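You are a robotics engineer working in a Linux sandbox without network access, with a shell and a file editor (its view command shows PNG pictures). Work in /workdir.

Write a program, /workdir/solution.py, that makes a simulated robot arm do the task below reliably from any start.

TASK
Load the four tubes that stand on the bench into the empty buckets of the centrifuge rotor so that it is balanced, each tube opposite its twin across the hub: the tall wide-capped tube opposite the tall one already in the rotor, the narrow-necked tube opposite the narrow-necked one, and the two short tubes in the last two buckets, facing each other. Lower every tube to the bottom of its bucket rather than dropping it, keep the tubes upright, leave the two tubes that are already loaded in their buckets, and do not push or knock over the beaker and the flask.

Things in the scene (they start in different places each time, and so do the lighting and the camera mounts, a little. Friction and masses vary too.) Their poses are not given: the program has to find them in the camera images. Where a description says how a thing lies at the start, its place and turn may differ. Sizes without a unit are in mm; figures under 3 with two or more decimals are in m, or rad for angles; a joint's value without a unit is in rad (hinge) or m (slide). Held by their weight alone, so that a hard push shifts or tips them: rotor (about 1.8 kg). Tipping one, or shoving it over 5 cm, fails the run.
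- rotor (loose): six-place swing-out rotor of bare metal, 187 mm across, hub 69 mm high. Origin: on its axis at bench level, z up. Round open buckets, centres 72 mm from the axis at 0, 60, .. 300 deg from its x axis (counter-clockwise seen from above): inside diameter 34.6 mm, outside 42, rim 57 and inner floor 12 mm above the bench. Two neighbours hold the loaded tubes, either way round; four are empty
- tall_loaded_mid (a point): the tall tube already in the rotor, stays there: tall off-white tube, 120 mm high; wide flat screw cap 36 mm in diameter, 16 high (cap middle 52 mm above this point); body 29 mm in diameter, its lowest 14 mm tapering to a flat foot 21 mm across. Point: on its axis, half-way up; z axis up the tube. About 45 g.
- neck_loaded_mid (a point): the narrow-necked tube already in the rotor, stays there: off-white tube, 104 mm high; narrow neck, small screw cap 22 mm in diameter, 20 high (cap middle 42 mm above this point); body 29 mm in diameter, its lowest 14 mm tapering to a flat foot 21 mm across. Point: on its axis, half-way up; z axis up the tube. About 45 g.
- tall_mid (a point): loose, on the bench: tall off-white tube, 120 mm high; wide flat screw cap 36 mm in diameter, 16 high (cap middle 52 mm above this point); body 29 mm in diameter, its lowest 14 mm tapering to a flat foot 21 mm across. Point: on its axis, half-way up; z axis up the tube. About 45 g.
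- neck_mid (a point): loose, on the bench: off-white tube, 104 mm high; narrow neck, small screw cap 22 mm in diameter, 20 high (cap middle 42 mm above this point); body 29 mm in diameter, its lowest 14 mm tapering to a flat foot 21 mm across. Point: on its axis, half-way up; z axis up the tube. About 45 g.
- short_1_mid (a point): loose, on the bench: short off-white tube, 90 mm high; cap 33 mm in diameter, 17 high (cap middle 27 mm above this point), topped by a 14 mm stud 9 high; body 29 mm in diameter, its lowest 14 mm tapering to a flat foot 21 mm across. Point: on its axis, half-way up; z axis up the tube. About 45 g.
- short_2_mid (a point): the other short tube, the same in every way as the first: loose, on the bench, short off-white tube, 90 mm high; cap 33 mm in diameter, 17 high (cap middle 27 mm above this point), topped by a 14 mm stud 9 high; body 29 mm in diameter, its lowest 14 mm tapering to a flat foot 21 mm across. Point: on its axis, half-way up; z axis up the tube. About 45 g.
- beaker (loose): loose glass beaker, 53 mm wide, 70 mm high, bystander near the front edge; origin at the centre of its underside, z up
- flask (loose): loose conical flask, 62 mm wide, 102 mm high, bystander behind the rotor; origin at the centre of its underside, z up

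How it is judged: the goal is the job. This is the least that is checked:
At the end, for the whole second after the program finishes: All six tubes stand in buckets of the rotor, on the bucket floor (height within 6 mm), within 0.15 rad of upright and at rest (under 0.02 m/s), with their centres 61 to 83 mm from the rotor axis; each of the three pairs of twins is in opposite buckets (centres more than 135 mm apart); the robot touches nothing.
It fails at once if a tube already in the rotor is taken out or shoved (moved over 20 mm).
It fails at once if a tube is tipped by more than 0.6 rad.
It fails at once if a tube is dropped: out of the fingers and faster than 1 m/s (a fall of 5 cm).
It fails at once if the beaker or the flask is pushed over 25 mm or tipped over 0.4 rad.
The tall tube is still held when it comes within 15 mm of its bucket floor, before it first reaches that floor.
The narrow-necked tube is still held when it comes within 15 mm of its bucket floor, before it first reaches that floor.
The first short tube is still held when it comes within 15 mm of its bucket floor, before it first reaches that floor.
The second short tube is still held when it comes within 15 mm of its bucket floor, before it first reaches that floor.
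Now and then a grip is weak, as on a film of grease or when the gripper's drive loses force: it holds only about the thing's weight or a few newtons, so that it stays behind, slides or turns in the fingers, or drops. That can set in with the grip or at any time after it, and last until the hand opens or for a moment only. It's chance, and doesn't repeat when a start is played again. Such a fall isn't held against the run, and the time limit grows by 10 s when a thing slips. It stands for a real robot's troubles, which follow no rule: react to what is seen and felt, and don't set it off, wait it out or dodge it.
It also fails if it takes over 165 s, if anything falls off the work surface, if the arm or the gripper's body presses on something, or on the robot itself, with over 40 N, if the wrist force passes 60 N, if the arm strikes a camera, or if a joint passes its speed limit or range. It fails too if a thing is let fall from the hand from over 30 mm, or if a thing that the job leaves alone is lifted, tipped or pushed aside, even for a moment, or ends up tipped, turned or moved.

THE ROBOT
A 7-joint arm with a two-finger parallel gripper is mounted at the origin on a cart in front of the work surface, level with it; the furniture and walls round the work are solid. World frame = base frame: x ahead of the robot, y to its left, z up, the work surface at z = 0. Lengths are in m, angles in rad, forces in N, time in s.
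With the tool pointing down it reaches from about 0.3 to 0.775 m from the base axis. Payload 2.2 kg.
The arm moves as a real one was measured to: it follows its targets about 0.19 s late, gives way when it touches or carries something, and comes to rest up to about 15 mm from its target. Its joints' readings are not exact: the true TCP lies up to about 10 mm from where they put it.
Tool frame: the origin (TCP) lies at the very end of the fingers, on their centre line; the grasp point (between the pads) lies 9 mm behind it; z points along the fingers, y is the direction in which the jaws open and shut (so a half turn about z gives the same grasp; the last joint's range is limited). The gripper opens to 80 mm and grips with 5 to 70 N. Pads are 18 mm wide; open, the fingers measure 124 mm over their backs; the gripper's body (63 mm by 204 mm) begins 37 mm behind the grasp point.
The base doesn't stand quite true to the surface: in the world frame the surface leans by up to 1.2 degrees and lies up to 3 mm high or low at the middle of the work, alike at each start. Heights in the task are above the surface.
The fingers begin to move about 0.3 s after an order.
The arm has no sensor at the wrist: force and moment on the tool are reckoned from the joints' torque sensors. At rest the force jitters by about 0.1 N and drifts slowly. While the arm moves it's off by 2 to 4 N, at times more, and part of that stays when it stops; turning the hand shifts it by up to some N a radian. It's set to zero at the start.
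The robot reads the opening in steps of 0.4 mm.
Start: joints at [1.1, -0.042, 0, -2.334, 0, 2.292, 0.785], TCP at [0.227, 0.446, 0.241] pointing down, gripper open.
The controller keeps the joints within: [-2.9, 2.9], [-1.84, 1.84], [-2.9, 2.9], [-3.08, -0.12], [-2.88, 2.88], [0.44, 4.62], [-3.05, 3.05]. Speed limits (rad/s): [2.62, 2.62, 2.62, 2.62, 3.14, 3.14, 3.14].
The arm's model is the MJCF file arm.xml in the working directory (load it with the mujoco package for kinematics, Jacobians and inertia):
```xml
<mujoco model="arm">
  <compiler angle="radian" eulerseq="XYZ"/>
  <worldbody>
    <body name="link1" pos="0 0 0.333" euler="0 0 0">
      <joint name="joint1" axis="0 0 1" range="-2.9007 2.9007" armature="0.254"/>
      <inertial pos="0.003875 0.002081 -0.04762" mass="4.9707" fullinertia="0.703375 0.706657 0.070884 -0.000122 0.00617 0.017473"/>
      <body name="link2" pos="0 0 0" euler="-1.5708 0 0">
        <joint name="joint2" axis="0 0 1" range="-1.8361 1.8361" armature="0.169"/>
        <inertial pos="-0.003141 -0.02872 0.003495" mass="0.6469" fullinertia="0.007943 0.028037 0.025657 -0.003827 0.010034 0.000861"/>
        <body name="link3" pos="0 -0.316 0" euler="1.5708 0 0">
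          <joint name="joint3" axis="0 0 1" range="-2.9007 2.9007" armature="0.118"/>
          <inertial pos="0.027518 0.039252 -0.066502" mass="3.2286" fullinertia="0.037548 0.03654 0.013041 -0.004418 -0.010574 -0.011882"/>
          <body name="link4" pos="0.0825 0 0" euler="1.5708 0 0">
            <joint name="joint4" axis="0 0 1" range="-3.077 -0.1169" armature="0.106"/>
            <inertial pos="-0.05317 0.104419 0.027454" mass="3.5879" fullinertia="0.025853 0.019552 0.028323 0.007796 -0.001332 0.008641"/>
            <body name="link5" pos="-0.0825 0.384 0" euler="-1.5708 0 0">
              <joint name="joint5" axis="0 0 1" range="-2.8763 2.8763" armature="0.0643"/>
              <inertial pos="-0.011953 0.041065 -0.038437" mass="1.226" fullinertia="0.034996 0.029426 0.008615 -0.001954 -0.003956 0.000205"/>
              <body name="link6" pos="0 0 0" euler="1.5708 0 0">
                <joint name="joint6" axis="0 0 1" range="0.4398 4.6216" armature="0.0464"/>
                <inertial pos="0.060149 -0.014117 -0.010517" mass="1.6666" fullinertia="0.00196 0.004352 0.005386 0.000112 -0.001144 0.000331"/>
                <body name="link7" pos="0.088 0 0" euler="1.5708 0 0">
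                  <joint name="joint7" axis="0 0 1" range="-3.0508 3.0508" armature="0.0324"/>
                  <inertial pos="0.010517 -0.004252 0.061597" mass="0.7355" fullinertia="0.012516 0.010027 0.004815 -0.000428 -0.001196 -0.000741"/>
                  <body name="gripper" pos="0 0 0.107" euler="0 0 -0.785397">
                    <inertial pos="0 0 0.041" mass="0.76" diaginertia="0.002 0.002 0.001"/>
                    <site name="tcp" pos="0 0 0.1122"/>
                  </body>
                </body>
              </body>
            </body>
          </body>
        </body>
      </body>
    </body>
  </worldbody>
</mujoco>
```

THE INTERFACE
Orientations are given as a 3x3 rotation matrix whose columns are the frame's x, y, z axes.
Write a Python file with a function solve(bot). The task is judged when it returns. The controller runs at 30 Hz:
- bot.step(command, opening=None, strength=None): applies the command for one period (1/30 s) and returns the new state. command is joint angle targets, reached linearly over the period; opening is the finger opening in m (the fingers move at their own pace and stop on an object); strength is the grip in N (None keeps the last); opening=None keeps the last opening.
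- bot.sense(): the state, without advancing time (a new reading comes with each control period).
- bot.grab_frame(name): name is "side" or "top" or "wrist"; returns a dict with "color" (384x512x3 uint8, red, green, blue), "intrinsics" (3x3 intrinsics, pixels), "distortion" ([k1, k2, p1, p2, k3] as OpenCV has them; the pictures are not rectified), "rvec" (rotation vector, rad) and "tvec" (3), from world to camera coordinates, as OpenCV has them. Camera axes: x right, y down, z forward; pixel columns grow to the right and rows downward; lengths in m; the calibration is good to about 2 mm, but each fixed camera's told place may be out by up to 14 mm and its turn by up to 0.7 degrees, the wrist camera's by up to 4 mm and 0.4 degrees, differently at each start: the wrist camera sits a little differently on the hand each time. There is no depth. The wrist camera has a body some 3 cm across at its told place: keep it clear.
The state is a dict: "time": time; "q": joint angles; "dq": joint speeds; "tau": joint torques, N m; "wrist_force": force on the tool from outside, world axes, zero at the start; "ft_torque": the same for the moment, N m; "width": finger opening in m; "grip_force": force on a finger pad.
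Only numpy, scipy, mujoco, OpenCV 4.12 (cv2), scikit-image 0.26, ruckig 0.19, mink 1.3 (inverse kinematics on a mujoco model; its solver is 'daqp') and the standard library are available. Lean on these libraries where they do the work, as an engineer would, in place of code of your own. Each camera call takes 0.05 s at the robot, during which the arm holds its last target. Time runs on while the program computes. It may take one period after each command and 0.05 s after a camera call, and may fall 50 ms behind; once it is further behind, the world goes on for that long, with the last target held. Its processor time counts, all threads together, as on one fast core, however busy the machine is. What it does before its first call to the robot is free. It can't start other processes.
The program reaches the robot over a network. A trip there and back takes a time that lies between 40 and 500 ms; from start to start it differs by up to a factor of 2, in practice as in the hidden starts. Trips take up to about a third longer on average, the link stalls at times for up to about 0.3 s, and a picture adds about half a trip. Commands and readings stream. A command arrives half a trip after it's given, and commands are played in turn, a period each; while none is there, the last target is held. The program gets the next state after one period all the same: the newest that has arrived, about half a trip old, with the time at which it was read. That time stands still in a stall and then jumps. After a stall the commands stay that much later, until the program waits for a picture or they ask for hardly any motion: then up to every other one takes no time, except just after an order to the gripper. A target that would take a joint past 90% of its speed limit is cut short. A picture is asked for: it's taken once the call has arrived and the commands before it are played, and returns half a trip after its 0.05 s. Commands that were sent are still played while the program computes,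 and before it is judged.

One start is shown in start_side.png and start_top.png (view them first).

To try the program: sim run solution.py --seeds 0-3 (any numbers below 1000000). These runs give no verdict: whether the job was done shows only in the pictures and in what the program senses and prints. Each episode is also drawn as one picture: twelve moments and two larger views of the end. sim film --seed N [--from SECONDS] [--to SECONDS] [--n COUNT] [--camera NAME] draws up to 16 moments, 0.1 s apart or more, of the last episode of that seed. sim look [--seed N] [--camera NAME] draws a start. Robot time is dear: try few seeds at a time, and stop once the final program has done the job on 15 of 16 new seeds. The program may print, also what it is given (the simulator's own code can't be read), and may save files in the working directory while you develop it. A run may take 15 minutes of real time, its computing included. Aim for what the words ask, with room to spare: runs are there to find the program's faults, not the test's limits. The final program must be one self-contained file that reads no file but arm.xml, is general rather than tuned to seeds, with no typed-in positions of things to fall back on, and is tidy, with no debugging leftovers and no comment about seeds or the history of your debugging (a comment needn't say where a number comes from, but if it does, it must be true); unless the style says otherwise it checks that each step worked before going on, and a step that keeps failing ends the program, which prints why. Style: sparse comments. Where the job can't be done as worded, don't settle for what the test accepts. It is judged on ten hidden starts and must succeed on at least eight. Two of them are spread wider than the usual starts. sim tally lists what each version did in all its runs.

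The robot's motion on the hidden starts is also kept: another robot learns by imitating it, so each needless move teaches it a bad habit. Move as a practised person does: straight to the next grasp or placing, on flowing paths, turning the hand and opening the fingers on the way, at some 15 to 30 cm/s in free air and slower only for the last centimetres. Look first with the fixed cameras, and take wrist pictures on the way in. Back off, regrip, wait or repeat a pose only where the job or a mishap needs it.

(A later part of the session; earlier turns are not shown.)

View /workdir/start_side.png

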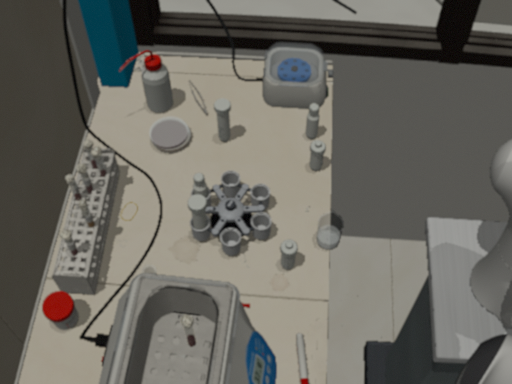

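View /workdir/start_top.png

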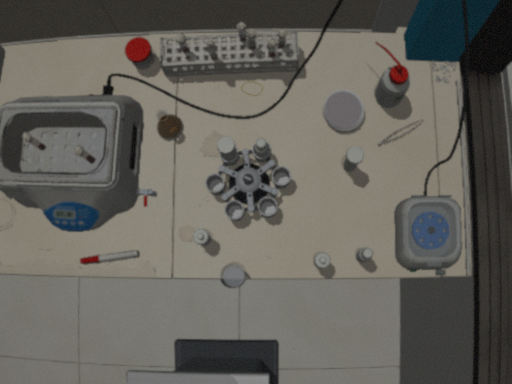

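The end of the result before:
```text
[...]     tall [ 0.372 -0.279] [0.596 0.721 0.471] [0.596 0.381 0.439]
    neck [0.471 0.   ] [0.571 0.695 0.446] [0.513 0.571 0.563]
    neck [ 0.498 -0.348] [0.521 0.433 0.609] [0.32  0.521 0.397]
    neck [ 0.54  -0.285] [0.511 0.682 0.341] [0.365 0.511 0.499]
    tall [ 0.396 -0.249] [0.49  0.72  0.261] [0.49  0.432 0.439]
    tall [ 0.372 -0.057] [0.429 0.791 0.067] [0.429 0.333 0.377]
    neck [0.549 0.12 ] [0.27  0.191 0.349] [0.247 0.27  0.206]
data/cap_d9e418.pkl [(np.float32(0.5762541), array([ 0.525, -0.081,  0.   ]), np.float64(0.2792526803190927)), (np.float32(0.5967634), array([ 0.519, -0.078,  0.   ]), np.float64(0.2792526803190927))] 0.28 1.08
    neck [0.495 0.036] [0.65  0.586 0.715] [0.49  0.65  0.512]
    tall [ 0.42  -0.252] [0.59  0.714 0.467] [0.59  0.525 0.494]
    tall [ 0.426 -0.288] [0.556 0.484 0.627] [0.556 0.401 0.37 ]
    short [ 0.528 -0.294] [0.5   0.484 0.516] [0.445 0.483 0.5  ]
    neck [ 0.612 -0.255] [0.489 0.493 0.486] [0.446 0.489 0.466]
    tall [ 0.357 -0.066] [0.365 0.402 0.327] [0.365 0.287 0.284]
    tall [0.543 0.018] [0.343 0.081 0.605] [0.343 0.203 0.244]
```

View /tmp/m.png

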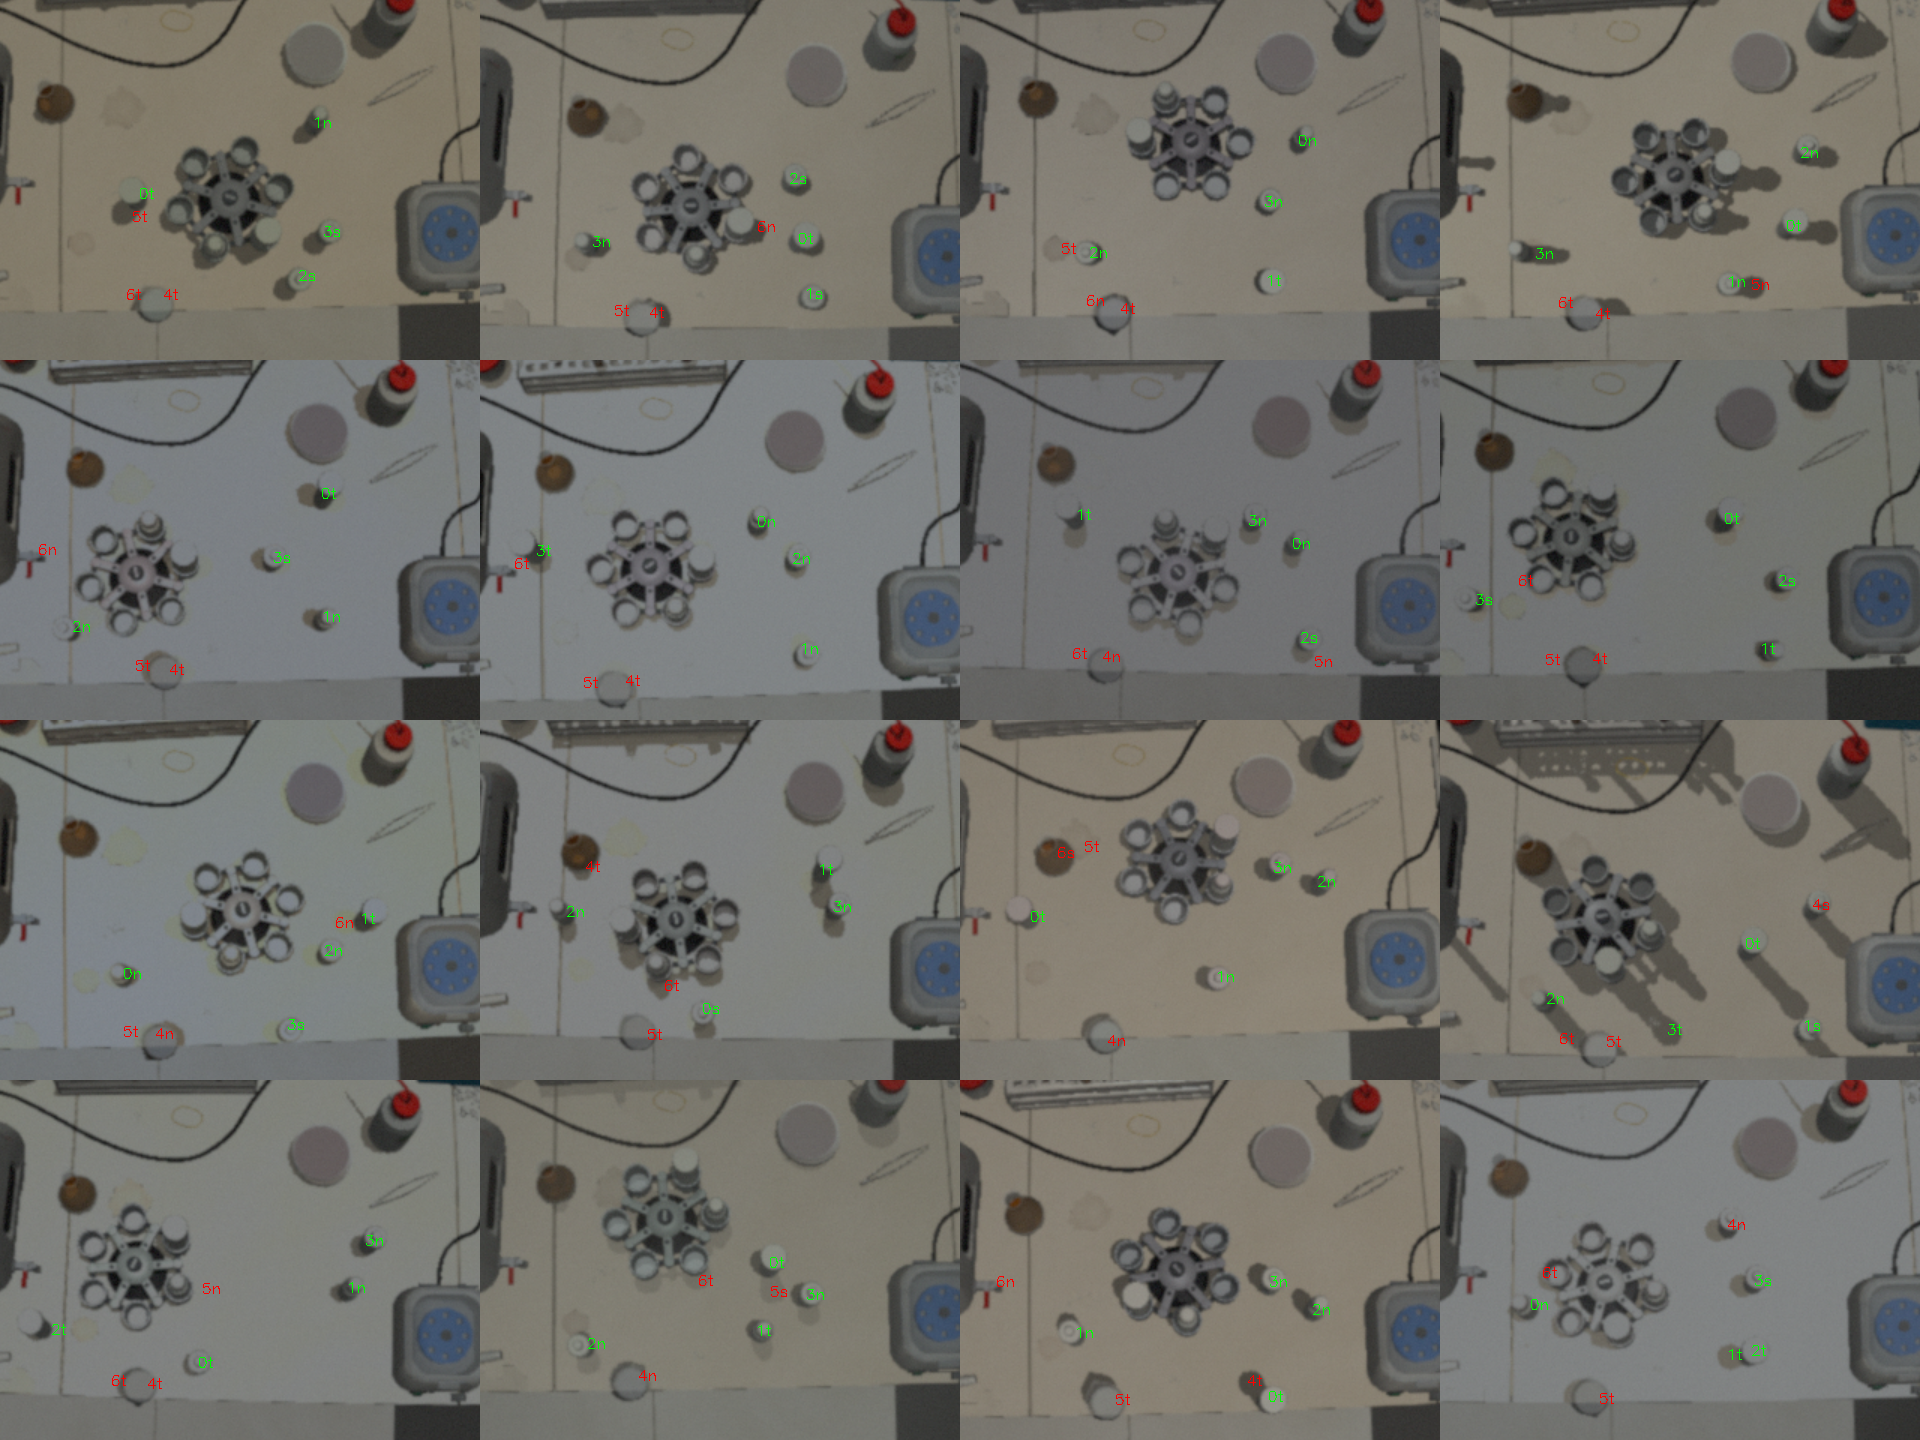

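```bash
cd /workdir; cat > dev/hover.py <<'E'
import pickle, numpy as np, mujoco
from scipy.spatial.transform import Rotation as Rot
m=mujoco.MjModel.from_xml_path('arm.xml');d=mujoco.MjData(m)
def fk(q):
    d.qpos[:]=q;mujoco.mj_kinematics(m,d);mujoco.mj_comPos(m,d);return d.site_xpos[0].copy(),d.site_xmat[0].reshape(3,3).copy()
def down(y): return np.array([[np.cos(y),np.sin(y),0],[np.sin(y),-np.cos(y),0],[0,0,-1]])
def ik(q,p,R):
    q=q.copy()
    for _ in range(6):
        a,B=fk(q);J=np.zeros((6,7));mujoco.mj_jacSite(m,d,J[:3],J[3:],0)
        e=np.r_[p-a,Rot.from_matrix(R@B.T).as_rotvec()];k=[0,1,3,4,5,6];q[k]+=np.linalg.solve(J[:,k],e)
    return q
def solve(bot):
    s=bot.sense();q=s['q'].copy();cur=np.r_[fk(q)[0],1.1];log=[];pics=[]
    def go(t,T,hold=20,op=None):
        nonlocal q,cur
        t=np.array(t,float);n=int(T*30)
        for i in range(1,n+1+hold):
            u=min(i/n,1);u=u**3*(10-15*u+6*u*u);x=cur+(t-cur)*u
            q=ik(q,x[:3],down(x[3]));s=bot.step(q,op);log.append((q,s))
        cur=t
        f=bot.grab_frame('wrist');pics.append((f,bot.sense(),q,len(log)))
        print(t,np.round((fk(s['q'])[0]-t[:3])*1e3,1),np.round(s['wrist_force'],1),s['time'],bot.sense()['time'])
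    go([.35,.05,.25,0],2.5)
    go([.447,-.039,.16,0],1.2)
    go([.447,-.039,.12,0],.8,op=.055)
    go([.52,-.2,.2,0],1.5)
    go([.545,-.16,.17,1.2],1.5,op=0.03)
    go([.612,-.354,.17,-1.0],2.0,op=0.0)
    go([.612,-.354,.135,-1.0],.8,op=.08)
    go([.402,-.3,.17,-2.0],1.6)
    go([.405,-.3,.17,-2.0],.5)
    go([.405,-.295,.17,-2.0],.5)
    go([.40,-.3,.17,-2.0],.5,40)
    pickle.dump((log,pics),open('/workdir/data/hover.pkl','wb'))
E
sim run dev/hover.py --seeds 2; python - <<'E'
import pickle,cv2,numpy as np
log,pics=pickle.load(open('/workdir/data/hover.pkl','rb'))
ims=[cv2.resize(p[0]['color'][...,::-1],None,fx=1.5,fy=1.5,interpolation=cv2.INTER_CUBIC) for p in pics]
cv2.imwrite('/tmp/m.png',np.vstack([np.hstack(ims[i:i+3]) for i in (0,3,6)]))
E
python -c "import matplotlib"
```

View /tmp/m.png

```text
seed 2: ran (29.83 s)
  peaks (forces smoothed over 0.04 s; joint_speed as a share of its limit): {'wrist_N': 0.97, 'joint_speed': 0.57}
  printed:
    [0.35 0.05 0.25 0.  ] [ 0.1  1.4 -5.8] [-1.2 -0.1 -0.1] 2.975 3.6417
    [ 0.447 -0.039  0.16   0.   ] [-6.6  1.1 -3.7] [-3.4 -1.3  0.8] 5.5083 6.1417
    [ 0.447 -0.039  0.12   0.   ] [-4.7  0.7 -2.1] [-2.2 -1.9  1.2] 7.6 8.2667
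    [ 0.52 -0.2   0.2   0.  ] [-3.4  1.8 -3. ] [-2.2 -1.3 -0.4] 10.425 11.0833
    [ 0.545 -0.16   0.17   1.2  ] [-8.1  1.  -1. ] [-1.2 -1.7  0.5] 13.2417 13.9
    [ 0.612 -0.354  0.17  -1.   ] [-3.7  3.4 -3.2] [-3.9  0.5  0.3] 16.575 17.2167
    [ 0.612 -0.354  0.135 -1.   ] [-7.6  5.7 -2.9] [-2.9 -0.6  0.6] 18.6583 19.325
    [ 0.402 -0.3    0.17  -2.   ] [ 0.8  1.5 -5.1] [-2.3  0.3 -0.2] 21.5833 22.2333
    [ 0.405 -0.3    0.17  -2.   ] [-2.2  1.5 -5.3] [-2.5 -0.1  0.8] 23.4083 24.05
    [ 0.405 -0.295  0.17  -2.   ] [-2.  -2.5 -5.7] [-2.3  0.  -0.3] 25.2083 25.8667
    [ 0.4  -0.3   0.17 -2.  ] [ 1.8  2.  -6.3] [-3.  -0.3  0.4] 27.6917 28.3167
seed 2 drawn, picture: /workdir/pics/film_17_2.png
1 run
Traceback (most recent call last):
  File "<string>", line 1, in <module>
    import matplotlib
ModuleNotFoundError: No module named 'matplotlib'
```

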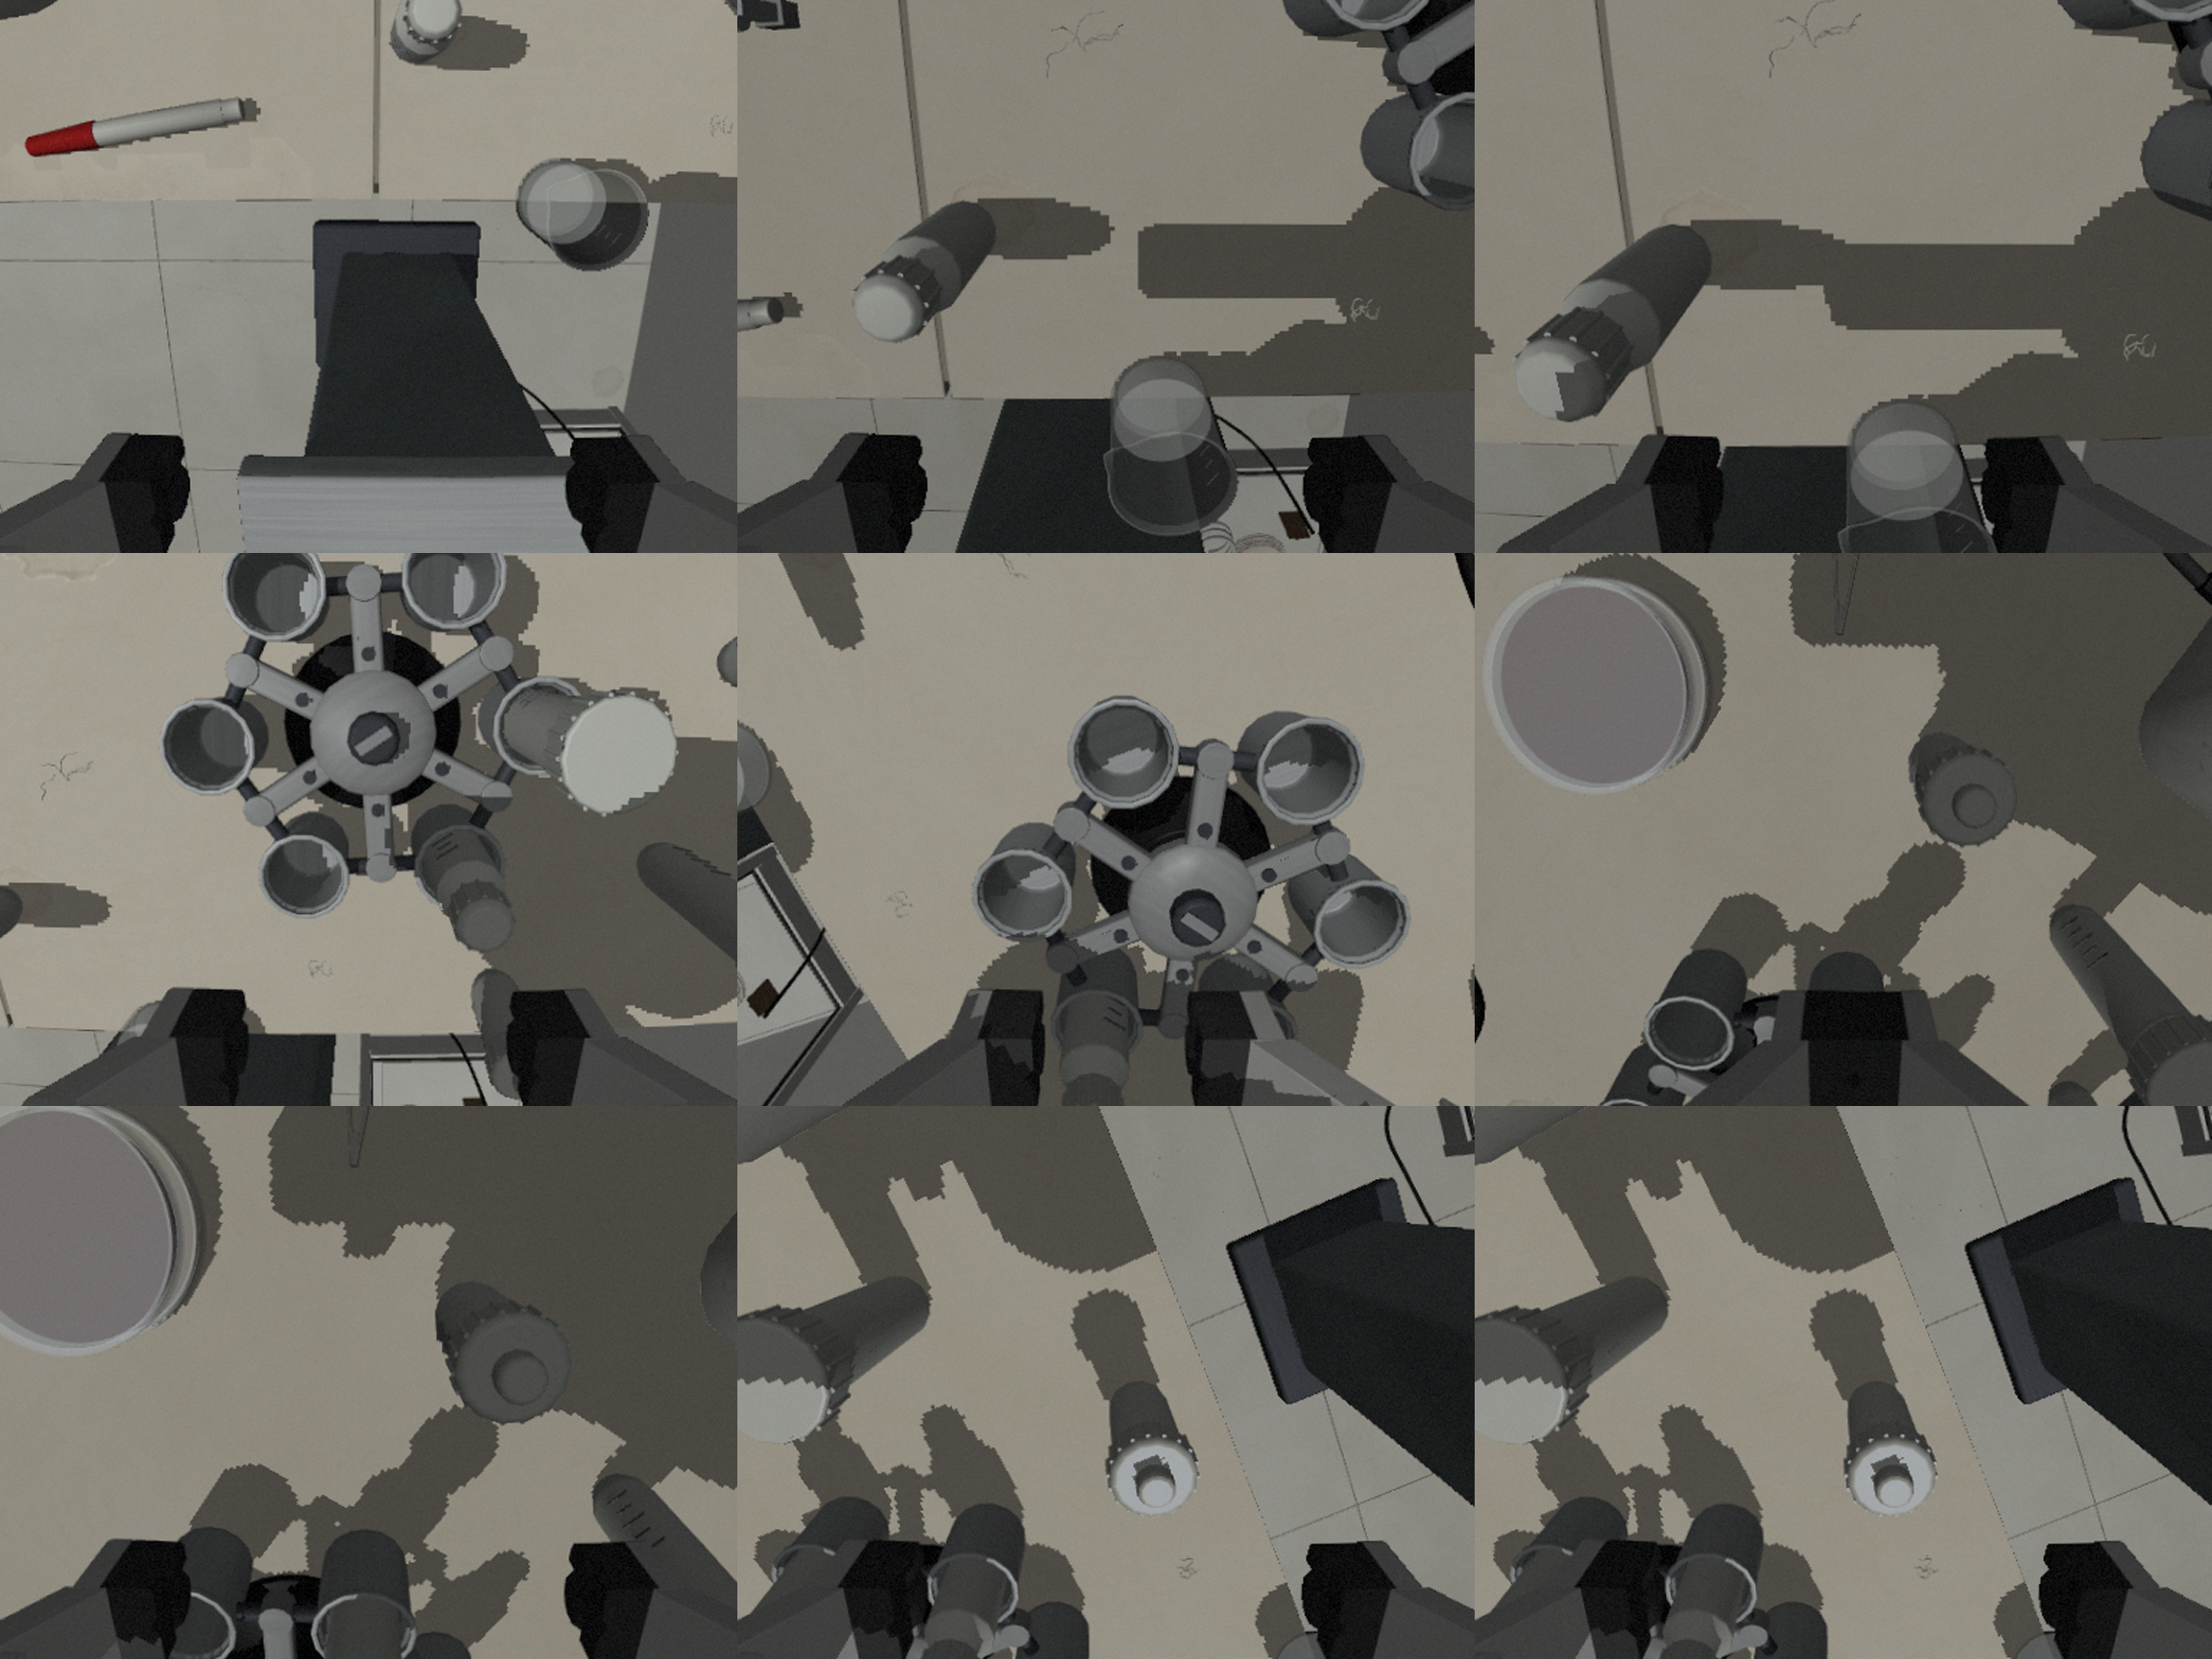

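```bash
cd /workdir; cat > dev/plot.py <<'E'
import cv2,numpy as np
COL=[(200,0,0),(0,150,0),(0,0,220),(0,150,200),(180,0,180),(150,150,0),(0,0,0)]
def plot(rows,fn,W=1800,H=220):
    out=[]
    for title,series in rows:
        I=np.full((H,W,3),255,np.uint8)
        t0=min(np.min(t) for t,y in series);t1=max(np.max(t) for t,y in series)
        lo=min(np.min(y) for t,y in series);hi=max(np.max(y) for t,y in series)+1e-9
        X=lambda t:(t-t0)/(t1-t0)*(W-1);Y=lambda y:(H-12)-(y-lo)/(hi-lo)*(H-28)
        for s in range(int(t0)+1,int(t1)+1):
            cv2.line(I,(int(X(s)),0),(int(X(s)),H),(230,230,230));cv2.putText(I,str(s),(int(X(s)),H-2),0,.35,(0,0,0))
        cv2.line(I,(0,int(Y(0))),(W,int(Y(0))),(180,180,180))
        for (t,y),c in zip(series,COL): cv2.polylines(I,[np.c_[X(np.array(t)),Y(np.array(y))].astype(np.int32)],False,c,1,cv2.LINE_AA)
        cv2.putText(I,f'{title} [{lo:.4g},{hi:.4g}]',(5,12),0,.5,(0,0,0));I[-1]=0;out.append(I)
    cv2.imwrite(fn,np.vstack(out))
E
cat > dev/dyn.py <<'E'
import sys;sys.path.insert(0,'dev')
from hover import *
from plot import plot
np.set_printoptions(precision=4,suppress=True,linewidth=150)
log,pics=pickle.load(open('data/hover.pkl','rb'))
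Q=np.array([l[0] for l in log]);q=np.array([l[1]['q'] for l in log]);t=np.array([l[1]['time'] for l in log]);F=np.array([l[1]['wrist_force'] for l in log]);w=np.array([l[1]['width'] for l in log])
i=np.arange(len(t))/30
P=np.array([fk(a)[0] for a in Q]);p=np.array([fk(a)[0] for a in q])
for f,s,qc,n in pics:
    a,R=fk(s['q']);Rc=cv=__import__('cv2').Rodrigues(f['rvec'])[0];C=-Rc.T@f['tvec']
    print((s['q']-qc)*1e3,R[:,2],R.T@(C-a))
D=12
plot([('x',[(i,P[:,0]),(i,p[:,0])]),('z',[(i,P[:,2]),(i,p[:,2])]),('err',[(i[D:],(p[D:]-P[:-D])[:,k]*1e3) for k in range(3)]),('qerr',[(i[D:],(q[D:]-Q[:-D])[:,k]*1e3) for k in range(7)]),('F',[(i,F[:,k]) for k in range(3)]),('dt',[(i[1:],np.diff(t))]),('w',[(i,w)])],'/tmp/p.png')
for D in range(8,18):print(D,np.abs(q[D:]-Q[:-D]).mean(0))
import cv2
ims=[cv2.resize(pics[k][0]['color'][y:y+160,x:x+160,::-1],None,fx=5,fy=5,interpolation=cv2.INTER_CUBIC) for k,x,y in [(2,15,145),(7,200,150)]]
cv2.imwrite('/tmp/m.png',np.clip(np.hstack(ims)*1.5,0,255))
E
python dev/dyn.py
```

View /tmp/p.png

View /tmp/m.png

View /workdir/pics/film_17_2.png

```text
[ 11.7429  10.4134 -10.251   -9.2664  -0.0524  22.339    2.0749] [ 0.0019  0.0052 -1.    ] [ 0.0672 -0.0018 -0.0935]
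[ 11.291   -2.092  -10.2165  -9.1018   0.0074  -8.6526  14.7375] [-0.0156  0.0016 -0.9999] [ 0.0672 -0.0018 -0.0935]
[ 11.2932   0.0117 -10.2147  -1.6757   0.0309 -16.468   14.7154] [-0.0182  0.0007 -0.9998] [ 0.0672 -0.0018 -0.0935]
[ 11.3018 -10.1783 -10.1492 -27.9432   0.0327  31.7014  14.6265] [ 0.0124 -0.0066 -0.9999] [ 0.0672 -0.0018 -0.0935]
[ -4.4159 -12.3936   1.9391 -17.249    0.0485  -9.8924  12.3767] [-0.014   0.0047 -0.9999] [ 0.0672 -0.0018 -0.0935]
[  3.5541 -16.3854  -2.1164 -37.866    0.083   30.4079 -10.2069] [ 0.0072 -0.0055 -1.    ] [ 0.0672 -0.0018 -0.0935]
[  3.5523 -12.738   -2.1179 -22.5967   0.0897  -9.3674  -9.925 ] [-0.0173  0.0085 -0.9998] [ 0.0672 -0.0018 -0.0935]
[  5.6168  19.8721  -2.1366  16.9801   0.0305 -23.4969  -8.9287] [-0.0213  0.0155 -0.9997] [ 0.0672 -0.0018 -0.0935]
[  2.0572  13.8496  -2.1347   8.7219   0.0285 -20.2973 -11.067 ] [-0.0206  0.015  -0.9997] [ 0.0672 -0.0018 -0.0935]
[ -5.2004  21.2561  -1.1304  17.8594   0.0284 -23.0378 -14.8079] [-0.0213  0.0156 -0.9997] [ 0.0672 -0.0018 -0.0935]
[  6.4251  23.8873  -1.1292  19.6109   0.0285 -22.9957  -0.8349] [-0.022   0.0162 -0.9996] [ 0.0672 -0.0018 -0.0935]
8 [0.0351 0.0539 0.0049 0.0618 0.     0.0373 0.0829]
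9 [0.0322 0.0504 0.0049 0.0579 0.     0.0355 0.0758]
10 [0.0293 0.047  0.0049 0.0541 0.     0.0338 0.0686]
11 [0.0264 0.0435 0.0049 0.0502 0.     0.0321 0.0615]
12 [0.0234 0.04   0.005  0.0464 0.     0.0303 0.0543]
13 [0.0205 0.0365 0.005  0.0425 0.     0.0286 0.0471]
14 [0.0175 0.033  0.005  0.0386 0.     0.0269 0.0398]
15 [0.0145 0.0295 0.005  0.0347 0.     0.0251 0.0326]
16 [0.0116 0.026  0.005  0.0308 0.     0.0234 0.0253]
17 [0.0086 0.0225 0.005  0.0268 0.     0.0216 0.018 ]
[ WARN:0@0.179] global loadsave.cpp:1063 imwrite_ Unsupported depth image for selected encoder is fallbacked to CV_8U.
```

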